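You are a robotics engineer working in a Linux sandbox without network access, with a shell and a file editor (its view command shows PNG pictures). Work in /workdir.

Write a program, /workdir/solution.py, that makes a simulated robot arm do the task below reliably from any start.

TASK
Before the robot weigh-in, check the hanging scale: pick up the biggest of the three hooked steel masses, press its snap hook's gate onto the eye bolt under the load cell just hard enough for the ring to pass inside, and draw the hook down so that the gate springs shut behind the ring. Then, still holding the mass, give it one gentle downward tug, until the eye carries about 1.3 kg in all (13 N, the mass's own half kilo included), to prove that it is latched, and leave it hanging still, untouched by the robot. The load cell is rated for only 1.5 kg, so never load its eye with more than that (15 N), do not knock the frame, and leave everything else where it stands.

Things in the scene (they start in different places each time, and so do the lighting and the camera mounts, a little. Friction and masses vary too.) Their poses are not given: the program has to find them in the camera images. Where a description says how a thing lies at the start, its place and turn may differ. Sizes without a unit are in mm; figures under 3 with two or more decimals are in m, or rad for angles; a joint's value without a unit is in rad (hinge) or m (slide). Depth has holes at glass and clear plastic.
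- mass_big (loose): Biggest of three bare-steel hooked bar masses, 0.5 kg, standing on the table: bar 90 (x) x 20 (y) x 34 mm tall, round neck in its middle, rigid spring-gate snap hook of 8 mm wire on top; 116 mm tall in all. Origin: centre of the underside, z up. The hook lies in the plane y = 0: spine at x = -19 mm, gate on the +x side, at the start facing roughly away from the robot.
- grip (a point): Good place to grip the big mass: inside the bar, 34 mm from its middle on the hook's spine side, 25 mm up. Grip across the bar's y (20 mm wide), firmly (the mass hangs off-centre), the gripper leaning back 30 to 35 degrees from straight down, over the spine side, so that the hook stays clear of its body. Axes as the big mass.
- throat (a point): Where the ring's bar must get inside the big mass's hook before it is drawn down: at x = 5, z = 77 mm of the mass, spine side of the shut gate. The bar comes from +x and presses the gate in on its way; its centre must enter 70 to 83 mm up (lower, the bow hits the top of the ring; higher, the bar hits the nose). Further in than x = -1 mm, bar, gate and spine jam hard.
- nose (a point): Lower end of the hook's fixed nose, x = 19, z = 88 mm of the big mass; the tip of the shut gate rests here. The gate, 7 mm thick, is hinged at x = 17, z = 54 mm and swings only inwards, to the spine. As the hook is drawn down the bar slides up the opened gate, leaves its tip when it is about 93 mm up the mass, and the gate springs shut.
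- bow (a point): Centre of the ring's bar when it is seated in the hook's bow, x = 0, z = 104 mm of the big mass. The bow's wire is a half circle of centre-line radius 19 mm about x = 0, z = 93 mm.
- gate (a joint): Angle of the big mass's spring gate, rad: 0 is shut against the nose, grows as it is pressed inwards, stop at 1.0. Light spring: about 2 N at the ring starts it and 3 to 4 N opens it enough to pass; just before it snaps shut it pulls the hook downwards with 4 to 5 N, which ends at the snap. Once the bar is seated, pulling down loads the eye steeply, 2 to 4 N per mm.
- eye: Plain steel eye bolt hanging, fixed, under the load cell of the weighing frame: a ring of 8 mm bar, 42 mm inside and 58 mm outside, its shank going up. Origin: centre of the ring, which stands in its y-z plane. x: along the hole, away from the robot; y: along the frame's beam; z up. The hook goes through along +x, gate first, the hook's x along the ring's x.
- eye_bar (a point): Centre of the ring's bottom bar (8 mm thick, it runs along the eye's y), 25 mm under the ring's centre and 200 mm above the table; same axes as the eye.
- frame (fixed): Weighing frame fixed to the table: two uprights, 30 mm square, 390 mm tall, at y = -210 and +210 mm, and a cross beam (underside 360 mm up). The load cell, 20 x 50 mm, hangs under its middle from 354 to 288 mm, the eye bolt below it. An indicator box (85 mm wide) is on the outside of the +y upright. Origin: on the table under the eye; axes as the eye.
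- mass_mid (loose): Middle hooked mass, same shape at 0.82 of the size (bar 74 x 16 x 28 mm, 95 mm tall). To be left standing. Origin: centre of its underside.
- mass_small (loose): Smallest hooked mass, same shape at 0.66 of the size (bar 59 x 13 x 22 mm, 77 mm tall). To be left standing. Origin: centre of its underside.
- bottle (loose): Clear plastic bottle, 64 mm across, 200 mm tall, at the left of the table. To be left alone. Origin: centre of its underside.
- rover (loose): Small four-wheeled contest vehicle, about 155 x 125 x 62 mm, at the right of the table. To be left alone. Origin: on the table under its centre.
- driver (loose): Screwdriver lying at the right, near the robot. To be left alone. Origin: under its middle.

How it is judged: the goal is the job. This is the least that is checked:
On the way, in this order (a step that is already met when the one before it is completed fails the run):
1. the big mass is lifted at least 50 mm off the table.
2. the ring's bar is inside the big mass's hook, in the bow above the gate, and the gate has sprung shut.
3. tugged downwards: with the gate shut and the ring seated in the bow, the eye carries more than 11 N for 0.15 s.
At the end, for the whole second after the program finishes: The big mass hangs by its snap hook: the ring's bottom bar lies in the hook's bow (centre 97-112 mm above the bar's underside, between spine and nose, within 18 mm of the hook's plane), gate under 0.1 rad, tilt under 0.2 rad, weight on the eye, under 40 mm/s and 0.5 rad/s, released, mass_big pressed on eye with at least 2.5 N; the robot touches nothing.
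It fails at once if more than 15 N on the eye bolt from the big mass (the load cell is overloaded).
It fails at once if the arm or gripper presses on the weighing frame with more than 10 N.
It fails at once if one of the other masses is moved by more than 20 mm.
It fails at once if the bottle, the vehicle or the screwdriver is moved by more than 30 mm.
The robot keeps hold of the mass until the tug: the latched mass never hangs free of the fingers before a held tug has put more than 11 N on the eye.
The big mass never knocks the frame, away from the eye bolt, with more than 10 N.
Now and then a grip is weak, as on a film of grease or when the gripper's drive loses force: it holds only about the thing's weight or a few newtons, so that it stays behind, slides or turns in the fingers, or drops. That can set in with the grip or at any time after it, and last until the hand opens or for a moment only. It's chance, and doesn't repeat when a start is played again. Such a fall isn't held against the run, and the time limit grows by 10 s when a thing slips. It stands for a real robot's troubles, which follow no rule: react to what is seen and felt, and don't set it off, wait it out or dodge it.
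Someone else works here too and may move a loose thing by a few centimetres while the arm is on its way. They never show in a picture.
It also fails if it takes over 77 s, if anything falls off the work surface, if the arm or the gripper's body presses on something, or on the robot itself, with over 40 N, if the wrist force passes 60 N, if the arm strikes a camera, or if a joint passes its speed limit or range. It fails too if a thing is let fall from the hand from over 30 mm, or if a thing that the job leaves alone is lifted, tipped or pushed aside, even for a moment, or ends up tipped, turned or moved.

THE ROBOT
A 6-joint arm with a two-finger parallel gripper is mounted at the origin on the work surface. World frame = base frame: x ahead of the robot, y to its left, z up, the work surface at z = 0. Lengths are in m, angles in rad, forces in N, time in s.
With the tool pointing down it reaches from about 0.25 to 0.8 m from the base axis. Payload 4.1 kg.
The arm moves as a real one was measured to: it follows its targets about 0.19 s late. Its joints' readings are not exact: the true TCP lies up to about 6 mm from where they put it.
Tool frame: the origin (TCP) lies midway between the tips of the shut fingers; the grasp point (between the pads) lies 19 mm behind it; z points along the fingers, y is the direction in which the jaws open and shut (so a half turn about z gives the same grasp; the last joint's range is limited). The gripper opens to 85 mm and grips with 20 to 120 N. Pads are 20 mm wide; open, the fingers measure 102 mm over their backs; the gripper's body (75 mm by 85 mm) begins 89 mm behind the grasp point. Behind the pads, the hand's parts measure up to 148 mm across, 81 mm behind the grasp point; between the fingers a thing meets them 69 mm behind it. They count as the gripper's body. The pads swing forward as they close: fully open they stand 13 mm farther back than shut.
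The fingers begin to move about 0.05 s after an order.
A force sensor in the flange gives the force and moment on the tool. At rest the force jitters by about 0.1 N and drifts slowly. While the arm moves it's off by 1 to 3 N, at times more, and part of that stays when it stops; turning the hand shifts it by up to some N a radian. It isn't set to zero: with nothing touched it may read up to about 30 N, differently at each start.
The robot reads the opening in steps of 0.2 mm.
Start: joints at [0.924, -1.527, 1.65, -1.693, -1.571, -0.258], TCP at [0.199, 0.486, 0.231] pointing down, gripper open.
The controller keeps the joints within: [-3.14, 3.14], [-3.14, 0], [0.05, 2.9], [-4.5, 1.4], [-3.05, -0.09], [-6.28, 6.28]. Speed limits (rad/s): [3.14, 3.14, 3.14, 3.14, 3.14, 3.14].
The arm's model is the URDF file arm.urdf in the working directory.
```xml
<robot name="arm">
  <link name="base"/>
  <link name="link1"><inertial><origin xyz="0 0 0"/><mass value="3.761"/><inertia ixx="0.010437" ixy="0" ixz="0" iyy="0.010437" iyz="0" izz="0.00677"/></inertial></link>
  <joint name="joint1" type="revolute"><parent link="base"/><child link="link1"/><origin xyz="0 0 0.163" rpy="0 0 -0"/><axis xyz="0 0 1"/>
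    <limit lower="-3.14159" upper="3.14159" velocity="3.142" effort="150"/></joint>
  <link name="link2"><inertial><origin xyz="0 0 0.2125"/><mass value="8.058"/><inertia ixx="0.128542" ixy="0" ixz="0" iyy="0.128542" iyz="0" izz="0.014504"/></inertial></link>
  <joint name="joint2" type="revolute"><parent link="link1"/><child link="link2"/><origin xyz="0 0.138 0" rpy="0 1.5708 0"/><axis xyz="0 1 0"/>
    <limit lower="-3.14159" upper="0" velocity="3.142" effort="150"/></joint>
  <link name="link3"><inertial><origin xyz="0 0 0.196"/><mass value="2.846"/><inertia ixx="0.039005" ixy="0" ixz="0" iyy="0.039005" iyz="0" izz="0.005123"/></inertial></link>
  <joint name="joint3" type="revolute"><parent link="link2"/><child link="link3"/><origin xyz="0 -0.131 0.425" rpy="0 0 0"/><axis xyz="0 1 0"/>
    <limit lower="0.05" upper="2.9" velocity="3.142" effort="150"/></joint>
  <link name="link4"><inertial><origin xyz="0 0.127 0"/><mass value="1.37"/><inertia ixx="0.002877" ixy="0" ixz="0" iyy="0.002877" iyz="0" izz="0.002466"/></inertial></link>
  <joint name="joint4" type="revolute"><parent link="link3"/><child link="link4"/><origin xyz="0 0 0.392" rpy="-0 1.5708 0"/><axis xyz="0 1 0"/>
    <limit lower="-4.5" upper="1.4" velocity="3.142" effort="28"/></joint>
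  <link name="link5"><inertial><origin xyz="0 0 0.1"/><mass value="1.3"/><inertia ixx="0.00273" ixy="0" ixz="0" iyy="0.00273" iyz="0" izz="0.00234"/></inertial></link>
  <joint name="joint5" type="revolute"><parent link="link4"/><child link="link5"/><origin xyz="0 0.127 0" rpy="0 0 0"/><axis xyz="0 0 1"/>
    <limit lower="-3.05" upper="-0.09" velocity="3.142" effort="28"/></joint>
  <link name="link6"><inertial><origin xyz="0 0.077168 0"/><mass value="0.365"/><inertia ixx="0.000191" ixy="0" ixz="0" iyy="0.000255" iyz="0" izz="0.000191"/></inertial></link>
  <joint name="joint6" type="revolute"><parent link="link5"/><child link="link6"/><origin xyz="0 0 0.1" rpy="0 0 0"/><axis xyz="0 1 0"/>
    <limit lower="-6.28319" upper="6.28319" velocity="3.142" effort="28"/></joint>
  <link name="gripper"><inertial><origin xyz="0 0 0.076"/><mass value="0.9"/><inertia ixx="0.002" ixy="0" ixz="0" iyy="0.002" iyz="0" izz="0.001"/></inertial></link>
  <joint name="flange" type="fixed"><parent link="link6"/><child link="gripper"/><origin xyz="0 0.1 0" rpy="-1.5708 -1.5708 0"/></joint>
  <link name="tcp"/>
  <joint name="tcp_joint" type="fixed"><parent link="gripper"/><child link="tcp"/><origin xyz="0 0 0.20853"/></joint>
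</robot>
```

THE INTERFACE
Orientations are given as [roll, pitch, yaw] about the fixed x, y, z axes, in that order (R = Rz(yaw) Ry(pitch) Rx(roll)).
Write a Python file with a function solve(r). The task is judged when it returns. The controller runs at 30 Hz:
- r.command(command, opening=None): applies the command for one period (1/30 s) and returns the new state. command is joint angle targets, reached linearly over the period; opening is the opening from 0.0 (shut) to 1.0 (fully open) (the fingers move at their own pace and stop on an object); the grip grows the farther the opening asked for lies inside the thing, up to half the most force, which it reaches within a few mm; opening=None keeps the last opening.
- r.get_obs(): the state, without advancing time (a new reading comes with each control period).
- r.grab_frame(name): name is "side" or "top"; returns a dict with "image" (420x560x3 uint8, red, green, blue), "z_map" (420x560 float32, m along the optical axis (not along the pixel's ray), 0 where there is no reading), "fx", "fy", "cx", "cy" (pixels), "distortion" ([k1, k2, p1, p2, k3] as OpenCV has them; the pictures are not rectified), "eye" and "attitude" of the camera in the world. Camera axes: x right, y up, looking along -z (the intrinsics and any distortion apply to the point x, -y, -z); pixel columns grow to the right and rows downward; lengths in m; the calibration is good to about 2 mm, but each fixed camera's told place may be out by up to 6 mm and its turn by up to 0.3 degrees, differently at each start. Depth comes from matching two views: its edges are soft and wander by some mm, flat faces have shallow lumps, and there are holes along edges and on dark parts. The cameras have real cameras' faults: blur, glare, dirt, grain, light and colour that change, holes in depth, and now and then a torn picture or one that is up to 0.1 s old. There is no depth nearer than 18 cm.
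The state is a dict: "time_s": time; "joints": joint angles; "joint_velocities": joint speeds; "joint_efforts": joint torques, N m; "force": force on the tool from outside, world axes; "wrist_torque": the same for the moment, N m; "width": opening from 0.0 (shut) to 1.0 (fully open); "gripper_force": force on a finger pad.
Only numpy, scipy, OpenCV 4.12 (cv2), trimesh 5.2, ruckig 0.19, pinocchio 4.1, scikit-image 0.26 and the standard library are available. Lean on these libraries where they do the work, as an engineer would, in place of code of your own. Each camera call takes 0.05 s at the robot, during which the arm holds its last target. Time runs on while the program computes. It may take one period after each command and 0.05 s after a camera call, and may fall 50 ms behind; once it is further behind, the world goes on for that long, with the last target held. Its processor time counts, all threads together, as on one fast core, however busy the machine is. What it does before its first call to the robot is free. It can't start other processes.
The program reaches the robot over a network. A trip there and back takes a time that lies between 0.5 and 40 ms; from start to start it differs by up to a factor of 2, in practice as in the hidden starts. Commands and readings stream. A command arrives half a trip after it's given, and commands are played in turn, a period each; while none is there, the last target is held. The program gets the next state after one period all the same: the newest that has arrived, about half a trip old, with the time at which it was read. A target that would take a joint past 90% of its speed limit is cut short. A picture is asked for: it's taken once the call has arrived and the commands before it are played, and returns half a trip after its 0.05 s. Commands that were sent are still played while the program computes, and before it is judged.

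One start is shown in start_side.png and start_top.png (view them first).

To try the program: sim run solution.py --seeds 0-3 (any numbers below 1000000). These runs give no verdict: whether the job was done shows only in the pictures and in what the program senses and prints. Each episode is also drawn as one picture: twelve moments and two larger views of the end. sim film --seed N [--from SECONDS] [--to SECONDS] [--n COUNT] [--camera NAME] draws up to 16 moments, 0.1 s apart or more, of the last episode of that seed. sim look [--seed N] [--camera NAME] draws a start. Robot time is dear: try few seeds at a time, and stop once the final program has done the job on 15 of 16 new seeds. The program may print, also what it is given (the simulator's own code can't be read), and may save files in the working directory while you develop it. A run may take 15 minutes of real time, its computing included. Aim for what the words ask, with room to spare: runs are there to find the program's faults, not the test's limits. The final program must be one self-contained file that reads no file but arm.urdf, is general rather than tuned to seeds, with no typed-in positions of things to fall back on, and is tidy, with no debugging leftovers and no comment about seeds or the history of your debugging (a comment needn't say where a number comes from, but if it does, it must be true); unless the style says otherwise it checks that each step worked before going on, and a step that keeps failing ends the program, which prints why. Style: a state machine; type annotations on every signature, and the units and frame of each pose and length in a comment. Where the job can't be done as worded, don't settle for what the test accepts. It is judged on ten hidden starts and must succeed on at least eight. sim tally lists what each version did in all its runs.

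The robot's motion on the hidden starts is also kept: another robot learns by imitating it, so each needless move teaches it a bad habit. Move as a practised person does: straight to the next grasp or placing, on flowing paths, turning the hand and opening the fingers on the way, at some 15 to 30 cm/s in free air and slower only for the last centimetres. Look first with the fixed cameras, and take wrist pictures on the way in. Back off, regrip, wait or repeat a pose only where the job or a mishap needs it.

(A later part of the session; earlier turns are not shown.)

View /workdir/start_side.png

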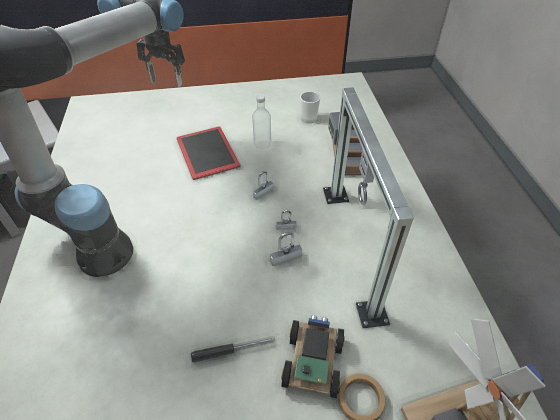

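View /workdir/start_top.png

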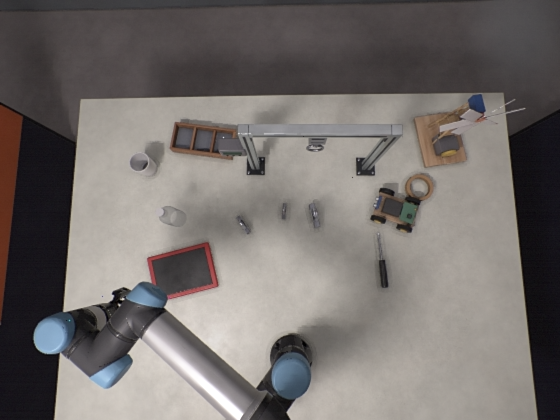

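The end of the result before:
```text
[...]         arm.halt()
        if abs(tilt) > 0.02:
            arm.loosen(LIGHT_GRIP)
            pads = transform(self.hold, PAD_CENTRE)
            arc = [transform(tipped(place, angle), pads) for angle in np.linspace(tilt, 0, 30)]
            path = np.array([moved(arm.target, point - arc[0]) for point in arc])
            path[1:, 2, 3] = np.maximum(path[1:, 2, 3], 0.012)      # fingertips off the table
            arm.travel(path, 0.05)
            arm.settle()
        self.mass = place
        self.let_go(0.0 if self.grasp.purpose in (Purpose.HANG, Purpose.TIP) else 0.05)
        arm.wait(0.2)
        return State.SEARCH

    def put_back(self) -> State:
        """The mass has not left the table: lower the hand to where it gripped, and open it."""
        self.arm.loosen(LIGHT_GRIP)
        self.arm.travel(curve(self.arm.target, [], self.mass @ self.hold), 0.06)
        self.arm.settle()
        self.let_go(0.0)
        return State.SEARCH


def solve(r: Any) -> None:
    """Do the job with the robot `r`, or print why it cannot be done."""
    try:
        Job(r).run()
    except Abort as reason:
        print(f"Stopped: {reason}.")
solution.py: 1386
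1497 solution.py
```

```bash
cd /workdir; sed -n '1,60p;/^# ---* vision/,/^# ---* job/p' solution.py | head -c 29000
```

```bash
cd /workdir; sed -n '/^# ---* planning/,/^# ---* job/p' solution.py; grep -n "^def \|^class " solution.py | awk '{print $2}' | sort | uniq -d
```

```text
"""Hang the biggest hooked mass on the load cell's eye, prove the latch with a tug, let go.

Things are found by fitting their known outlines to the edges in both cameras' pictures; depth
only gives first guesses.  Gate, snap and tug are felt through the joint torques.

Units are m, rad, s and N.  A pose is a 4x4 matrix.  "World" is the robot's base frame; the
"mass frame" and the "frame axes" (of the weighing frame) are those of the task's description.
"""
from __future__ import annotations

import itertools
from collections import Counter, deque
from dataclasses import dataclass, field, replace
from enum import Enum, auto
from typing import Any, Iterator, Sequence

import cv2
import numpy as np
import pinocchio as pin
import ruckig
from scipy import ndimage
from scipy.interpolate import BPoly
from scipy.linalg import block_diag
from scipy.spatial import KDTree
from scipy.spatial.distance import cdist

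Array = np.ndarray
cv2.setNumThreads(1)

# Lengths, m in the big mass's frame.
BAR_SIZE = np.array([0.090, 0.020, 0.034])
MASS_HEIGHT = 0.116
MASS_CENTRE = np.array([0.0, 0.0, 0.024])       # about where its weight acts
HINGE_KNOB = np.array([0.018, 0.0, 0.050])      # where the gate's hinge shows dark in pictures
BAR_CORE = np.array([(x, 0.0, z) for x in np.linspace(-0.04, 0.04, 11) for z in (0.006, 0.028)])
MASS_SCALES = (1.0, 0.82, 0.66)                 # big, middle, small

# Places of the ring's bottom bar, m in the big mass's frame.
BAR_WAITING = np.array([0.044, 0.0, 0.0765])    # well clear of the gate
BAR_LINED_UP = np.array([0.032, 0.0, 0.0765])
BAR_AT_GATE = np.array([0.025, 0.0, 0.0765])    # where the gate is first felt
BAR_IN_THROAT = np.array([0.0045, 0.0, 0.0765])
BAR_PAST_GATE = np.array([0.0045, 0.0, 0.099])
BAR_UNDER_BOW = np.array([0.0, 0.0, 0.1015])
BAR_SEATED = np.array([0.0, 0.0, 0.104])
BAR_UNDER_NOSE = np.array([(0.012, 0.0, 0.086), (0.016, 0.0, 0.083), (0.021, 0.0, 0.082)])

# Lengths, m in the frame axes.
FRAME_HEIGHT = 0.390
FOOT_SIZE = (0.070, 0.070, 0.008)               # the plates under the uprights
EYE_BAR = np.array([0.0, 0.0, 0.200])

ARM_REACH = 0.8                                 # m from the base axis
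UP = np.array([0.0, 0.0, 1.0])                  # world


class Abort(Exception):
    """The job cannot go on; the message says why."""


# ----------------------------------------------------------------------------------- vision

# Expected errors of a pose: shift (m) and turn (rad).
ON_TABLE = np.array([0.02, 0.02, 1e-5, 1e-5, 1e-5, 0.3])        # world axes
ON_EYE = np.array([0.006, 0.006, 0.002, 0.04, 0.08, 0.15])      # frame axes
IN_HAND = np.array([0.008, 0.008, 0.008, 0.012, 0.08, 0.012])   # tool axes
CAMERA_MOUNT = np.array([0.003] * 3 + [0.0025] * 3)             # world axes
# Least share of an outline that lies on edges in a fit that is believed.
FAINT_MATCH = 0.38              # where force or an earlier picture says that the thing is there
GOOD_MATCH = 0.44
SURE_MATCH = 0.49               # enough to look no further
FEW_SAMPLES = 60                # in a picture; a smaller outline tells little


class Camera:
    """A fixed camera; its world pose has OpenCV's axes and is refined against the scene."""

    def __init__(self, shot: dict[str, Any]) -> None:
        self.told = pose(shot["eye"], shot["attitude"]) @ np.diag([1.0, -1.0, -1.0, 1.0])
        self.pose = self.told.copy()
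        self.focal = np.array([shot["fx"], shot["fy"]])
        self.centre = np.array([shot["cx"], shot["cy"]])
        self.distortion = np.asarray(shot["distortion"], float)
        matrix = np.array([[shot["fx"], 0, shot["cx"]], [0, shot["fy"], shot["cy"]], [0, 0, 1]])
        ideal, _ = cv2.initInverseRectificationMap(matrix, self.distortion, np.eye(3), np.eye(3),
                                                   shot["z_map"].shape[::-1], cv2.CV_32FC2)
        self.rays = np.dstack([ideal, np.ones_like(shot["z_map"])])

    def project(self, points: Array) -> tuple[Array, Array]:
        """Pixels and depths (m along the optical axis) of world points (m)."""
        local = (points - self.pose[:3, 3]) @ self.pose[:3, :3]
        x, y = local[..., 0] / local[..., 2], local[..., 1] / local[..., 2]
        k1, k2, p1, p2, k3 = self.distortion
        r2 = x * x + y * y
        radial = 1 + r2 * (k1 + r2 * (k2 + r2 * k3))
        bent = np.stack([x * radial + 2 * p1 * x * y + p2 * (r2 + 2 * x * x),
                         y * radial + 2 * p2 * x * y + p1 * (r2 + 2 * y * y)], -1)
        return bent * self.focal + self.centre, local[..., 2]


@dataclass
class Outline:
    """The visible samples of a posed shape in one picture."""
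    points: Array       # m, world
    pixels: Array
    normals: Array      # unit vectors in the picture, across the outline
    slopes: Array       # pixels moved along the normal per m that the point moves, world axes


class View:
    """One picture of one camera."""

    def __init__(self, camera: Camera, shot: dict[str, Any]) -> None:
        self.camera = camera
        self.depth = shot["z_map"]      # m along the optical axis
        grey = cv2.cvtColor(shot["image"].astype(np.float32), cv2.COLOR_RGB2GRAY)
        self.brightness = cv2.log(grey + 30.0)
        self.nearest = cv2.erode(np.where(self.depth > 0, self.depth, np.float32(9)),
                                 np.ones((3, 3), np.uint8))

    def cloud(self) -> Array:
        """World point (m) of every pixel; holes in the depth give the camera's own place."""
        return cv2.transform(self.camera.rays * self.depth[..., None], self.camera.pose[:3])

    def heights(self) -> Array:
        """Smoothed height (m, world) of every pixel; holes, found at edges, count as raised."""
        return cv2.blur(np.where(self.depth > 0, self.cloud()[..., 2], np.float32(0.02)), (3, 3))

    def outline(self, shape: Shape, where: Array) -> Outline:
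        """The shape's samples, at the world pose `where`, that nothing nearer covers."""
        camera = self.camera
        seen = shape.visible(transform(np.linalg.inv(where), camera.pose[:3, 3]))
        points = transform(where, shape.points[seen])
        pixels, depth = camera.project(points)
        steps = np.stack([camera.project(points + 1e-3 * axis)[0] - pixels
                          for axis in np.eye(3)], -1) / 1e-3
        along = np.einsum("nij,nj->ni", steps, shape.tangents[seen] @ where[:3, :3].T)
        normals = along[:, ::-1] * (1, -1) / np.linalg.norm(along, axis=1, keepdims=True)
        slopes = np.einsum("ni,nij->nj", normals, steps)
        pixels += normals * (shape.offsets[seen] * np.linalg.norm(slopes, axis=1))[:, None]
        inside = np.clip(np.rint(pixels), 3, np.array(self.depth.shape[::-1]) - 4).astype(int)
        free = ((np.abs(inside - pixels).max(1) < 1)
                & (self.nearest[inside[:, 1], inside[:, 0]] > depth - 0.05))
        return Outline(points[free], pixels[free], normals[free], slopes[free])

    def solidity(self, points: Array) -> Array:
        """For world points (m, n x k x 3): 1 just behind a seen surface, -1 in seen-through air."""
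        pixels, depth = self.camera.project(points)
        seen = cv2.remap(self.depth, pixels.astype(np.float32), None, cv2.INTER_NEAREST)
        return (np.abs(seen - depth + 0.01) < 0.025) * 1.0 - (seen > depth + 0.04)

    def sample(self, pixels: Array) -> Array:
        """Log brightness at the pixels (n x k x 2)."""
        if not len(pixels):
            return np.zeros(pixels.shape[:2])
        return cv2.remap(self.brightness, pixels.astype(np.float32), None, cv2.INTER_CUBIC)

    def edginess(self, pixels: Array, normals: Array) -> Array:
        """How surely (0 to 1) the pixels (n x k x 2) lie on an edge across `normals` (n x 2)."""
        across = 0.6 * normals[:, None]
        contrast = (self.sample(pixels + across) - self.sample(pixels - across)) ** 2
        return contrast / (contrast + 0.07 ** 2)

    def edges(self, outline: Outline, reach: float) -> tuple[Array, Array]:
        """Offset (pixels along the normal) and weight of the picture's edge near each sample."""
        offsets = np.arange(-reach, reach + 0.01, 0.125)
        profile = self.edginess(outline.pixels[:, None] + offsets[:, None]
                                * outline.normals[:, None], outline.normals)
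        inner = profile[:, 1:-1]
        peaks = np.where((inner >= profile[:, :-2]) & (inner > profile[:, 2:]), inner, 0)
        best = np.argmax(peaks * np.exp(-(offsets[1:-1] / reach) ** 2), 1)
        return offsets[1:-1][best], peaks[np.arange(len(best)), best]


@dataclass
class Body:
    """A shape whose pose is being fitted."""
    shape: Shape
    pose: Array         # world
    slack: Array        # expected error of `pose`: shift (m) and turn (rad) along `axes`
    axes: Array = field(default_factory=lambda: np.eye(3))      # as columns, world
    match: float = 0.0  # share of its visible outline that lies on edges, after the fit
    samples: int = 0    # size of its visible outline, after the fit


def grid(reach: Sequence[float], step: float, turn: float = 0.0, axes: Array = np.eye(3)) -> Array:
    """Moves in world axes: shifts (m) up to `reach` along `axes`, each with yaw 0 and +-`turn`."""
    spans = [step * np.arange(-round(r / step), round(r / step) + 1) for r in reach]
    moves = np.array(list(itertools.product(*spans, [0], [0], {-turn, 0.0, turn})))
    moves[:, :3] = moves[:, :3] @ axes.T
    return moves


def search(views: Sequence[View], shape: Shape, guesses: Sequence[Array], moves: Array,
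           core: Array | None = None) -> list[Array]:
    """The world poses `guesses`, each after the best of the small `moves`, the best first.

    A pose is good if its outline lies on edges, and its `core` points (m), if given, in solid.
    """
    scores = np.zeros((len(guesses), len(moves)))
    for (guess, score), view in itertools.product(zip(guesses, scores), views):
        outline = view.outline(shape, guess)
        arms = outline.points - guess[:3, 3]
        origin = view.camera.project(outline.points)[0]
        shifts = np.concatenate([np.broadcast_to(np.eye(3)[:, None], (3, len(arms), 3)),
                                 np.cross(np.eye(3)[:, None], arms)])
        flow = (view.camera.project(outline.points + 1e-3 * shifts)[0] - origin) / 1e-3
        pixels = outline.pixels[:, None] + moves @ flow.transpose(1, 0, 2)
        score += (view.edginess(pixels, outline.normals) - 0.25).sum(0)
        if core is not None:
            score += view.solidity(transform(guess, core)[:, None] + moves[:, :3]).sum(0)
    best = moves[scores.argmax(1)]
    return [moved(guesses[i], best[i, :3], best[i, 3:]) for i in np.argsort(-scores.max(1))]


def fit(views: Sequence[View], bodies: Sequence[Body], calibrate: bool = False) -> None:
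    """Pull the bodies, and on request the cameras too, onto the pictures' edges (Gauss-Newton)."""
    cameras = [view.camera for view in views] if calibrate else []
    things = [*bodies, *cameras]
    priors = [body.pose.copy() for body in bodies] + [camera.told for camera in cameras]
    roots = [np.kron(np.eye(2), body.axes) / body.slack for body in bodies]
    root = block_diag(*roots, *[np.diag(1 / CAMERA_MOUNT)] * len(cameras))
    for reach in (2.0, 2.0, 1.5, 1.5, 1.25, 1.25):      # pixels
        hessian = root @ root.T
        pull = hessian @ np.concatenate([difference(p, t.pose) for p, t in zip(priors, things)])
        for i, body in enumerate(bodies):
            agreement = []
            for j, view in enumerate(views):
                outline = view.outline(body.shape, body.pose)
                offset, weight = view.edges(outline, reach)
                weight = weight / (1 + (offset / (0.4 * reach)) ** 2)
                rows = np.zeros((len(offset), len(things), 6))
                for k, sign in ((i, 1), (len(bodies) + j, -1))[:1 + calibrate]:
                    arms = outline.points - things[k].pose[:3, 3]
                    rows[:, k] = sign * np.c_[outline.slopes, np.cross(arms, outline.slopes)]
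                rows = rows.reshape(len(offset), len(pull))
                hessian += rows.T @ (rows * weight[:, None])
                pull += rows.T @ (weight * offset)
                agreement.extend(weight)
            body.samples = len(agreement)
            body.match = sum(agreement) / max(body.samples, FEW_SAMPLES * len(views))
        for thing, step in zip(things, np.linalg.solve(hessian, pull).reshape(-1, 6)):
            thing.pose = moved(thing.pose, step[:3], step[3:])


def fit_resting(views: Sequence[View], shape: Shape, guesses: Sequence[Array],
                reach: float = 0.015) -> Body:
    """Fit a mass that rests on the table within `reach` (m) of one of the world poses."""
    guesses = [moved(guess, 0 * UP, turn * UP) for guess in guesses for turn in (-0.24, 0, 0.24)]
    guess = search(views, shape, guesses, grid((reach, reach, 0), 0.003, 0.08))[0]
    guess = search(views, shape, [guess], grid((0.003, 0.003, 0), 0.0015, 0.05))[0]
    body = Body(shape, guess, ON_TABLE)
    fit(views, [body])
    return body


def fit_aloft(views: Sequence[View], guesses: Sequence[Array], moves: Array, slack: Array,
              axes: Array) -> Body:
    """Fit the big mass off the table; the arguments are as for `search` and `Body`.

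    Up there it is seen against the frame's edges, so depth has to confirm that its bar is there.
    """
    ranked = []
    for guess in search(views, BIG, guesses, moves, BAR_CORE)[:1 + len(guesses) // 4][:6]:
        body = Body(BIG, guess, slack, axes)
        fit(views, [body])
        solid = np.mean([view.solidity(transform(body.pose, BAR_CORE)[None]) for view in views])
        if solid < 0.2:
            body.match = 0.0
        ranked.append((body.match + 0.3 * solid, body))
    return max(ranked, key=lambda entry: entry[0])[1]


def fit_held(views: Sequence[View], expected: Array, tcp: Array, turns: Array,
             slide: Sequence[float]) -> Body:
    """Fit the big mass between the pads, given its expected world pose and the TCP's.

    It may have turned about the jaws' axis by one of `turns` (rad), and may be out of place
    by `slide` (m, tool axes), but it has not slid upwards.
    """
    pads, axes = transform(tcp, PAD_CENTRE), tcp[:3, :3]
    moves = grid(slide, 0.0025, axes=axes)
    return fit_aloft(views, [swung(expected, pads, turn * axes[:, 1]) for turn in turns],
                     moves[moves[:, 2] < 0.008], IN_HAND, axes)


def fit_hanging(views: Sequence[View], frame: Array, swing: float,
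                contacts: Sequence[Array] = (BAR_SEATED,)) -> Body:
    """Fit the big mass borne by the eye of the frame at the world pose `frame`.

    It is within `swing` (rad) of plumb, with the ring's bar at one of `contacts` (m, mass frame).
    """
    bar, axes = transform(frame, EYE_BAR), frame[:3, :3]
    guesses = [swung(frame @ pose(EYE_BAR - contact), bar, angle * axes[:, 1])
               for contact in contacts for angle in np.arange(-swing, swing + 0.01, 0.05)]
    return fit_aloft(views, guesses, grid((0.002, 0.004, 0), 0.002, 0.1, axes), ON_EYE, axes)


def gate_side_right(views: Sequence[View], mass: Array) -> Array:
    """The big mass's world pose, turned round if the gate's hinge is seen on the other side.

    On end, either end will do for the spine's until it has been stood up.
    """
    if abs(mass[2, 0]) > 0.7:
        return mass
    patch = HINGE_KNOB + grid((0.002, 0, 0.002), 0.002)[:, :3]
    turned = mass @ pose(rpy=(0, 0, np.pi))
    here, there = (sum(view.sample(view.camera.project(transform(option, patch))[0][None]).mean()
                       for view in views) for option in (mass, turned))
    return turned if there < here - 0.15 else mass


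@dataclass
class Blob:
    """A patch of the top picture that stands out in height."""
    pose: Array         # world; on the table under its middle, x along it and away from the robot
    length: float       # m
    width: float        # m
    height: float       # m
    centre: Array       # m, world; on the table under the centre of its bulk


def blobs(view: View, mask: Array) -> Iterator[Blob]:
    """The connected patches of a mask over the view's pixels."""
    cloud = view.cloud()
    labels, _ = ndimage.label(mask, np.ones((3, 3)))
    for label, window in enumerate(ndimage.find_objects(labels), 1):
        points = cloud[window][(labels[window] == label) & (view.depth[window] > 0)].astype(float)
        if len(points) < 12:
            continue
        flat = points[:, :2]
        along = np.linalg.eigh(np.cov(flat.T))[1][:, 1]
        along *= np.sign(along @ flat.mean(0))
        axes = np.array([along, (-along[1], along[0])])
        low, high = np.percentile(flat @ axes.T, (1, 99), axis=0)
        where = pose((*(low + high) / 2 @ axes, 0), (0, 0, np.arctan2(along[1], along[0])))
        centre = np.average(points, 0, np.clip(points[:, 2], 0.001, 0.03)) * (1, 1, 0)
        yield Blob(where, *(high - low), points[:, 2].max(), centre)


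def level(view: View) -> None:
    """From its told pose, tilt and raise the camera until the table it sees lies at z = 0."""
    camera = view.camera
    camera.pose = camera.told
    points = view.cloud()[::4, ::4].reshape(-1, 3).astype(float)
    points = points[np.hypot(points[:, 0], points[:, 1]) < ARM_REACH]
    height = points[:, 2]
    for band in (0.025, 0.012):     # m
        table = points[np.abs(height) < band]
        middle = table.mean(0)
        slope = np.linalg.lstsq(table[:, :2] - middle[:2], table[:, 2] - middle[2], rcond=None)[0]
        height = points[:, 2] - middle[2] - (points[:, :2] - middle[:2]) @ slope
    camera.pose = pose(middle * (1, 1, 0), (-slope[1], slope[0], 0)) @ pose(-middle) @ camera.told


def find_frame(side: View, top: View) -> Body | None:
    """Find the weighing frame by its beam, and bring both cameras into agreement on it."""
    for view in (side, top):
        level(view)
    beams = [blob for blob in blobs(top, np.abs(top.cloud()[..., 2] - FRAME_HEIGHT) < 0.015)
             if 0.40 < blob.length < 0.50 and blob.width < 0.06]
    if not beams:
        return None
    guess = min(beams, key=lambda blob: blob.width).pose @ pose(rpy=(0, 0, np.pi / 2))
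    if guess[:2, 0] @ guess[:2, 3] < 0:
        guess = guess @ pose(rpy=(0, 0, np.pi))
    from_top = search([top], FRAME, [guess], grid((0.010, 0.010, 0), 0.002, 0.01))[0]
    from_side = search([side], FRAME, [from_top], grid((0.020, 0.020, 0), 0.002))[0]
    side.camera.pose = from_top @ np.linalg.inv(from_side) @ side.camera.pose
    frame = Body(FRAME, from_top, ON_TABLE)
    fit([side, top], [frame], calibrate=True)
    return frame if frame.match > GOOD_MATCH else None


def find_masses(side: View, top: View) -> list[Body]:
    """The standing masses, the big one first; empty if the big one is not seen."""
    views, heights = [side, top], top.heights()
    for floor in (0.014, 0.022, 0.032):     # m; a higher one parts a mass from its neighbours
        spots = [blob for blob in blobs(top, heights > floor)
                 if 0.025 < blob.length < 0.125 and blob.width < 0.07
                 and 0.025 < blob.height < MASS_HEIGHT + 0.02
                 and np.linalg.norm(blob.centre) < ARM_REACH]
        spots.sort(key=lambda blob: -blob.height)
        masses = []
        for shape in (BIG, MIDDLE, SMALL):
            fits = [fit_resting(views, shape, [spot.pose]) for spot in spots[:3]]
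            best = max(range(len(fits)), key=lambda i: fits[i].match, default=None)
            if best is not None and fits[best].match > GOOD_MATCH:
                masses.append(fits[best])
                del spots[best]
        if (masses and masses[0].shape is BIG
                and masses[0].match > fit_resting(views, MIDDLE, [masses[0].pose]).match):
            return masses
    return []


def find_fallen(side: View, top: View, bare: Array, near: Array) -> Body | None:
    """Find the big mass, in any attitude, on the table near the world point `near` (m).

    `bare` holds the top view's heights (m, world) without it.
    """
    heights = top.heights()
    spots = [blob for blob in blobs(top, (heights - bare > 0.008) & (heights < MASS_HEIGHT))
             if 0.03 < blob.length < 0.15 and blob.height > 0.015]
    best = None
    for spot in sorted(spots, key=lambda blob: np.linalg.norm(blob.centre - near))[:3]:
        # Standing, on its side, on the bar's end, and on the bar's end and the hook.
        for roll, pitch, span in ((0, 0, np.pi), (np.pi / 2, 0, 2 * np.pi),
                                  (0, np.pi / 2, 2 * np.pi), (0, 1.9, 2 * np.pi)):
            guesses = []
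            for yaw in np.linspace(-span / 2, span / 2, round(span / 0.63), endpoint=False):
                turned = pose(rpy=(roll, pitch, yaw))
                shift = spot.centre - transform(turned, MASS_CENTRE)
                shift[2] = -transform(turned, BIG.points)[:, 2].min()
                guesses.append(moved(turned, shift))
            body = fit_resting([side, top], BIG, guesses, 0.018)
            if body.match > (best.match if best else GOOD_MATCH):
                best = body
            if body.match > SURE_MATCH:
                return body
    return best


def clutter(top: View, masses: Sequence[Body]) -> Array:
    """World points (m) of what stands on the table, other than the masses, frame and robot."""
    cloud, solid = top.cloud(), top.depth > 0
    tall = ndimage.maximum_filter(solid & (cloud[..., 2] > 0.22), 11)
    points = [cloud[solid & ~tall & (cloud[..., 2] > 0.025)][::3]]
    # Glass gives no depth: it may stand anywhere along the rays of a wide hole.
    rays = top.camera.rays[ndimage.minimum_filter(~solid & ~tall, 7)] @ top.camera.pose[:3, :3].T
    eye = top.camera.pose[:3, 3]
    points += [eye + rays * (height - eye[2]) / rays[:, 2:] for height in (0.04, 0.1, 0.16)]
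    points = np.vstack(points)
    apart = KDTree([mass.pose[:2, 3] for mass in masses]).query(points[:, :2])[0] > 0.06
    reach = np.linalg.norm(points[:, :2], axis=1)
    return points[apart & (reach > 0.2) & (reach < ARM_REACH)]


# -------------------------------------------------------------------------------------- arm

PERIOD = 1 / 30
JAW_SPAN = 0.085                                # m between the pads, fully open
PAD_CENTRE = np.array([0.0, 0.0, -0.019])       # m, tool frame
PAD_STIFFNESS = 17700.0                         # N per m asked for inside the thing, as measured
JOINT_RANGE = np.array([(-3.14, 3.14), (-3.14, 0), (0.05, 2.9), (-4.5, 1.4), (-3.05, -0.09),
                        (-6.28, 6.28)])
JOINT_SPEED = 2.6                               # rad/s, the most that is commanded
ROTOR_INERTIA = np.array([1.83] * 3 + [0.205] * 3)  # kg m^2, fitted to torques in free moves
FREE_SPEED = 0.27                               # m/s
BUMP = 8.0                                      # N
JOLT = 0.75                                     # N m in one period


class Arm:
    """Cartesian moves and a sense of force for the robot."""

    def __init__(self, robot: Any) -> None:
        self.robot = robot
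        self.model = pin.buildModelFromUrdf("arm.urdf")
        self.data = self.model.createData()
        self.tool = self.model.getFrameId("tcp")
        self.states = deque([robot.get_obs()] * 6, maxlen=6)
        self.joints = np.array(self.state["joints"])    # rad, as last commanded
        self.target = self.forward(self.joints)         # world pose of the TCP, as last commanded
        self.asked_gap = JAW_SPAN                       # m between the pads, as last commanded
        self.forces = deque([np.zeros(3)], maxlen=12)   # N, world axes, one for each period

    @property
    def state(self) -> dict[str, Any]:
        """The newest reading."""
        return self.states[-1]

    @property
    def tcp(self) -> Array:
        """World pose of the TCP, as measured."""
        return self.forward(self.state["joints"])

    @property
    def gap(self) -> float:
        """Distance between the pads, m."""
        return self.state["width"] * JAW_SPAN

    def forward(self, joints: Array) -> Array:
        """World pose of the TCP at the joint angles (rad)."""
        pin.framesForwardKinematics(self.model, self.data, joints)
        return self.data.oMf[self.tool].homogeneous.copy()

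    def jacobian(self, joints: Array) -> Array:
        """The TCP's Jacobian in world axes."""
        return pin.computeFrameJacobian(self.model, self.data, joints, self.tool,
                                        pin.LOCAL_WORLD_ALIGNED)

    def inverse(self, target: Array, joints: Array) -> Array | None:
        """Joint angles (rad) near `joints` for a world pose of the TCP; None if out of range."""
        for _ in range(25):
            error = difference(target, self.forward(joints))
            if np.abs(error).max() < 1e-6:
                inside = (joints > JOINT_RANGE[:, 0] + 0.02) & (joints < JOINT_RANGE[:, 1] - 0.02)
                return joints if inside.all() else None
            step = np.linalg.solve(self.jacobian(joints), error)
            joints = joints + step / max(1.0, np.abs(step).max() / 0.4)
        return None

    def force(self, periods: int = 3) -> Array:
        """Mean force on the hand from outside (N, world axes) over the last periods."""
        return np.mean(list(self.forces)[-periods:], axis=0)

    def bumped(self) -> bool:
        """Whether both wrist sensor and joint torques say that the hand has run into something."""
        rise, force = self.state["force"] - self.states[0]["force"], self.force(1)
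        return bool(np.linalg.norm(rise) > BUMP and np.linalg.norm(force) > BUMP
                    and rise @ force > 0)

    def jolted(self) -> bool:
        """Whether the wrist moment has jumped as it does when the load shifts in the fingers."""
        jump = self.state["wrist_torque"] - self.states[-2]["wrist_torque"]
        return bool(np.linalg.norm(jump) > JOLT)

    def step(self, target: Array, gap: float | None = None) -> None:
        """Command a world pose of the TCP, and a distance between the pads (m).

        This takes one period, or as many as the joints' speed asks for.
        """
        goal = self.inverse(target, self.joints)
        if goal is None or np.abs(goal - self.joints).max() > 0.5:
            raise Abort("the path leaves the range of the arm's joints")
        periods = 1 + int(np.abs(goal - self.joints).max() / (JOINT_SPEED * PERIOD))
        self.asked_gap = self.asked_gap if gap is None else gap
        for joints in np.linspace(self.joints, goal, periods + 1)[1:]:
            self.states.append(self.robot.command(joints, self.asked_gap / JAW_SPAN))
            if self.state["time_s"] > self.states[-2]["time_s"]:
                self.forces.append(self._outside_force(self.states[-2], self.state))
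        self.joints, self.target = goal, target

    def _outside_force(self, before: dict[str, Any], after: dict[str, Any]) -> Array:
        """Force (N, world axes) that explains the joint torques between two readings.

        Unlike the wrist sensor's reading, it has no offset that changes as the arm moves.
        """
        joints, speeds, torques = ((before[key] + after[key]) / 2
                                   for key in ("joints", "joint_velocities", "joint_efforts"))
        rates = ((after["joint_velocities"] - before["joint_velocities"])
                 / (after["time_s"] - before["time_s"]))
        own = pin.rnea(self.model, self.data, joints, speeds, rates) + ROTOR_INERTIA * rates
        return np.linalg.solve(self.jacobian(joints).T, own - torques)[:3]

    def wait(self, seconds: float, gap: float | None = None) -> None:
        """Keep the target, with the pads sent to `gap` (m) if given."""
        for _ in range(round(seconds / PERIOD)):
            self.step(self.target, gap)

    def settle(self) -> None:
        """Wait until the arm has caught up with its target."""
        for count in range(30):
            self.step(self.target)
            speed = self.jacobian(self.joints)[:3] @ self.state["joint_velocities"]
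            if count > 1 and np.linalg.norm(speed) < 0.005:
                return

    def halt(self) -> None:
        """Stop short: take the target most of the way back to the arm, which lags it."""
        back = difference(self.tcp, self.target) * 0.11
        for _ in range(4):
            self.step(moved(self.target, back[:3], back[3:]))
        self.settle()

    def loosen(self, force: float) -> None:
        """Ease the grip until the pads press with about `force` (N)."""
        gap = self.gap
        for _ in range(18):
            if self.state["gripper_force"] < force + 1:
                return
            gap += 0.22 * (self.state["gripper_force"] - force) / PAD_STIFFNESS
            self.step(self.target, gap)

    def creep(self, goal: Array, speed: float) -> bool:
        """Go straight for a world pose at `speed` (m/s) for one period; True once ther
```

```text
# --------------------------------------------------------------------------------- planning

FINGER_ROOM = 0.016             # m between each pad and the thing, on the way to and from it
CLEARANCE = 0.002               # m, the least between the hand's spheres and anything else
CARRY_ROOM = 0.014              # m, likewise, while the mass is carried at speed
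ELBOW_FOLD = 2.8                # rad; folded further, the wrist comes close to the shoulder
LIFT = 0.11                     # m that a pinched hook is raised so that the mass hangs from it


class Purpose(Enum):
    """What a grasp is good for."""
    HANG = auto()       # on the bar, behind the spine: for hooking on and tugging
    TIP = auto()        # on the upper end of a bar that stands on end: to tip it upright
    PINCH = auto()      # on the hook: lifted by it, the mass swings upright
    DRAG = auto()       # on the bar of a lying mass: to bring its hook within reach


@dataclass
class Grasp:
    """A way to take hold of the big mass."""
    purpose: Purpose
    point: Array        # m, mass frame: between the pads
    hold: Array         # pose of the TCP in the mass frame
    width: float        # m between the pads

    @property
    def opening(self) -> float:
        """Distance between the pads (m) on the way to and from the mass."""
        return self.width + 2 * FINGER_ROOM


def make_grasp(purpose: Purpose, mass: Array, point: Sequence[float], jaw_axis: int,
               width: float, lean: float) -> Grasp:
    """Grasp across an axis of the mass, at `point` (m, mass frame), given its world pose.

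    The hand leans by `lean` (rad) from straight down about that axis, and near the table it
    takes the point with its pads' lower corner.
    """
    place, jaws = transform(mass, np.array(point)), mass[:3, jaw_axis]
    ahead = pin.exp3(-lean * jaws) @ (jaws * jaws[2] - UP)
    ahead /= np.linalg.norm(ahead)
    tcp = np.eye(4)
    tcp[:3, :3] = np.c_[np.cross(-jaws, ahead), -jaws, ahead]
    depth, across = -PAD_CENTRE[2], 0.0
    if place[2] < 0.02:
        across = 0.008 * tcp[2, 0]
        depth = (place[2] - 0.0025 + (across - 0.01 * np.sign(across)) * tcp[2, 0]) / -ahead[2]
    recess = 0.013 * (width / JAW_SPAN) ** 2    # m that the opened pads stand back
    tcp[:3, 3] = place + (depth + recess - 0.001) * ahead + across * tcp[:3, 0]
    return Grasp(purpose, np.array(point), np.linalg.inv(mass) @ tcp, width)


def hanging_grasps(mass: Array) -> list[Grasp]:
    """Grasps for hooking on the upright mass at the world pose `mass`, the best first."""
    return [make_grasp(Purpose.HANG, mass, (-0.034, 0, 0.026), 1, BAR_SIZE[1], np.radians(lean))
            for lean in (32, 28, 24, 20, 37)]


def rescue_grasps(mass: Array) -> list[Grasp]:
    """Grasps for moving the mass from a world pose where it cannot be hooked on, the best first."""
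    leans = np.radians([0, 15, -15, 30, -30, 42, -42])
    if upright(mass):
        return [make_grasp(Purpose.PINCH, mass, (0, 0, 0.108), 1, 0.008, lean) for lean in leans]
    if abs(mass[2, 0]) > 0.7:
        return [make_grasp(Purpose.TIP, mass, (-0.034, 0, 0.022), 1, BAR_SIZE[1], lean)
                for lean in leans]
    return ([make_grasp(Purpose.PINCH, mass, (0, 0, 0.090), 0, 0.046, lean) for lean in leans[:5]]
            + [make_grasp(Purpose.DRAG, mass, (x, 0, 0.017), 2, BAR_SIZE[2], lean)
               for lean in leans for x in (-0.03, 0.03)])


def hand_spheres(gap: float) -> Array:
    """Centres (m, tool frame) and radii of spheres that cover the hand at a gap (m)."""
    half = gap / 2
    one_side = [(x, half + 0.004, z, 0.006) for x in (-0.005, 0.005) for z in (-0.01, -0.02, -0.03)]
    one_side += [(0, half + 0.010, -0.048, 0.013), (0, 0.4 * half + 0.032, -0.072, 0.016),
                 (0, 0.2 * half + 0.046, -0.098, 0.019)]
    body = [(0, 0, -0.135, 0.043), (0, 0, -0.17, 0.043), (0, 0, -0.21, 0.045),
            (0, 0, -0.26, 0.05), (0, 0, -0.31, 0.056)]
    return np.array(one_side + [(x, -y, z, r) for x, y, z, r in one_side] + body)


class Planner:
    """Chooses grasps, places and paths that keep the hand clear of the things on the table."""

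    def __init__(self, arm: Arm, frame: Array, points: Array) -> None:
        self.arm = arm
        self.frame = frame              # world pose of the weighing frame
        self.obstacles = KDTree(points)     # m, world

    def room(self, tcp: Array, gap: float, mass: Array | None = None,
             hold: Array | None = None) -> float:
        """Least distance (m) of the hand, at a world pose and gap (m), from any obstacle.

        The big mass counts as an obstacle at the world pose `mass`, or as part of the hand
        if `hold`, the TCP's pose in the mass frame, is given.
        """
        spheres = hand_spheres(gap)
        centres, radii = transform(tcp, spheres[:, :3]), spheres[:, 3]
        gaps = [self.obstacles.query(centres)[0] - radii, (centres[:, 2] - radii)[radii > 0.01]]
        if mass is not None:
            gaps.append(cdist(centres, transform(mass, BIG.points)).min(1) - radii)
        if hold is not None:
            points = transform(tcp @ np.linalg.inv(hold), BIG.points[::4])
            gaps += [self.obstacles.query(points)[0] - 0.008, centres[:, 2] - radii]
        return float(np.concatenate(gaps).min())

    def passable(self, path: Sequence[Array], gap: float, mass: Array | None = None,
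                 hold: Array | None = None) -> bool:
        """Whether the arm can take the world poses in turn, and get no closer than is safe."""
        least = min(CLEARANCE, self.room(self.arm.target, gap, mass, hold) - 0.001)
        if any(self.room(tcp, gap, mass, hold) < least for tcp in path[::-3]):
            return False
        joints = self.arm.joints
        for tcp in path[::6]:
            joints = self.arm.inverse(tcp, joints)
            if joints is None or joints[2] > max(ELBOW_FOLD, self.arm.joints[2] + 0.01):
                return False
        return True

    def usable(self, grasp: Grasp, mass: Array) -> bool:
        """Whether the mass at a world pose can be gripped so, and a pinched one lifted."""
        tcp = mass @ grasp.hold
        return (self.room(tcp, grasp.opening) > CLEARANCE and self.passable([tcp], grasp.opening)
                and (grasp.purpose is not Purpose.PINCH or upright(mass)
                     or self.passable(curve(tcp, [], moved(tcp, LIFT * UP)), grasp.width)))

    def approach(self, mass: Array, grasps: Sequence[Grasp]) -> tuple[Grasp, list[Array]] | None:
        """The first workable grasp on the mass at a world pose, and the path to it."""
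        start = self.arm.target
        for grasp in grasps:
            # A half turn about the fingers gives the same grasp: take the nearer of the two.
            hold = min((grasp.hold, grasp.hold @ pose(rpy=(0, 0, np.pi))),
                       key=lambda h: np.linalg.norm(difference(mass @ h, start)[3:]))
            grasp, goal = replace(grasp, hold=hold), mass @ hold
            if not self.usable(grasp, mass):
                continue
            way_in = 0.35 * UP - 0.65 * goal[:3, 2]
            direct = min(0.2, 0.55 * distance(goal, start))
            for leave, arrive in ((0.0, direct), (0.08, 0.14), (0.16, 0.28)):   # m
                via = [start[:3, 3] - leave * start[:3, 2]] if leave else []
                via += [goal[:3, 3] + arrive * way_in, goal[:3, 3] + arrive / 2 * way_in]
                path = curve(start, via, goal, (0.1 if leave else 0.0, 0.85))
                if self.passable(path, grasp.opening, mass):
                    return grasp, path
        return None

    def carry(self, goal: Array, hold: Array) -> list[Array]:
        """The path that takes the held mass up over the others to the TCP's world pose `goal`.

        `hold` is the TCP's pose in the mass frame.  From under the eye it backs out as it rises.
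        """
        start = self.arm.target
        rise = goal[2, 3] + 0.015 - start[2, 3]     # m, world
        if distance(start, goal) < 0.05:
            return curve(start, [], goal)
        options = []
        for aside, back, first, lead in itertools.product((0, 0.09, -0.09), (0, 0.06, 0.12),
                                                          (1, 0.3), (0.03, 0.10)):
            out = start[:3, 3] + self.frame[:3, :3] @ (-back, aside, 0)
            via = [out + first * rise * UP, out + rise * UP, goal[:3, 3] - lead * self.frame[:3, 0]]
            path = curve(start, via, goal, (0.3, 0.95))
            rooms = [self.room(tcp, BAR_SIZE[1], hold=hold) for tcp in path[2::2]]
            if min(rooms) > min(CARRY_ROOM, rooms[0] - 0.001):
                return path
            options.append((min(rooms), path))
        return max(options, key=lambda option: option[0])[1]

    def places(self, mass: Array, lying: bool) -> Iterator[Array]:
        """World poses to put the mass down in, from the world pose `mass`, the best first."""
        spots = transform(self.frame, np.array([(x, y, 0) for x in np.arange(-0.07, -0.26, -0.03)
                                                for y in np.arange(-0.18, 0.19, 0.03)]))
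        below = mass[:3, 3] * (1, 1, 0)
        spots = [below, *sorted(spots, key=lambda spot: np.linalg.norm(spot - below))]
        if lying:
            attitudes = [swung(pose(BAR_SIZE[1] / 2 * UP, (np.sign(mass[2, 1]) * np.pi / 2, 0, 0)),
                               0 * UP, (heading(mass) + turn) * UP) for turn in (0, 0.7, -0.7)]
        else:
            facing = np.arctan2(-mass[0, 1], mass[1, 1])
            turn = (heading(self.frame) - facing + np.pi) % (2 * np.pi) - np.pi
            attitudes = [pose(rpy=(0, 0, facing + share * turn))
                         for share in ((0,) if abs(turn) < 0.6 else (1, 0.5))]
        for attitude, spot in itertools.product(attitudes, spots):
            place = moved(attitude, spot)
            if self.obstacles.query(transform(place, BIG.points[::4]))[0].min() < 0.02:
                continue
            ready = not lying and place[:3, 0] @ self.frame[:3, 0] > 0.8
            grasps = hanging_grasps(place)[:2] if ready else rescue_grasps(place)[:3]
            if any(self.usable(grasp, place) for grasp in grasps):
                yield place

    def put_down(self, grasp: Grasp, hold: Array) -> tuple[Array, float, list[Array]] | None:
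        """Where to put the held mass (world pose), its tilt (rad) on touching, and the path.

        `hold` is the TCP's pose in the mass frame.  A mass that has turned too far in the
        fingers touches with the edge at its lower end first.  The path ends just above.
        """
        start = self.arm.target
        mass = start @ np.linalg.inv(hold)
        lowest = transform(mass, BIG.points)[:, 2].min()
        tilt = 0.0
        if grasp.purpose in (Purpose.HANG, Purpose.TIP):
            tilt = lean_of(hold) - np.clip(lean_of(hold), np.radians(20), np.radians(40))
        for place in itertools.islice(self.places(mass, grasp.purpose is Purpose.DRAG), 30):
            goal = moved(tipped(place, tilt) @ hold, 0.006 * UP)
            for rise in (0.0, 0.03, 0.16):      # m above the table for the mass's lowest point
                over = [start[:3, 3] + max(rise - lowest, 0) * UP, goal[:3, 3] + rise * UP]
                if lowest > 0.03:
                    over[1] = np.r_[goal[:2, 3], max(over[0][2], over[1][2])]
                path = curve(start, [over[0], over[1], over[1]], goal, (0.1, 0.85))
                if self.passable(path, grasp.width, hold=hold):
                    return place, tilt, path
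        return None


def lean_of(hold: Array) -> float:
    """How far (rad) the hand leans back over the spine, given the TCP's pose in the mass frame."""
    return float(np.arctan2(hold[0, 2], -hold[2, 2]))


def tipped(mass: Array, tilt: float) -> Array:
    """World pose of a standing mass after it is rolled by `tilt` (rad) over the bar's end."""
    first = np.clip(tilt, -np.pi / 2, np.pi / 2)
    for height, angle in ((0, first), (1, tilt - first)):
        edge = transform(mass, BAR_SIZE * (np.sign(tilt) / 2, 0, height))
        mass = swung(mass, edge, angle * mass[:3, 1])
    return mass


# -------------------------------------------------------------------------------------- job
```

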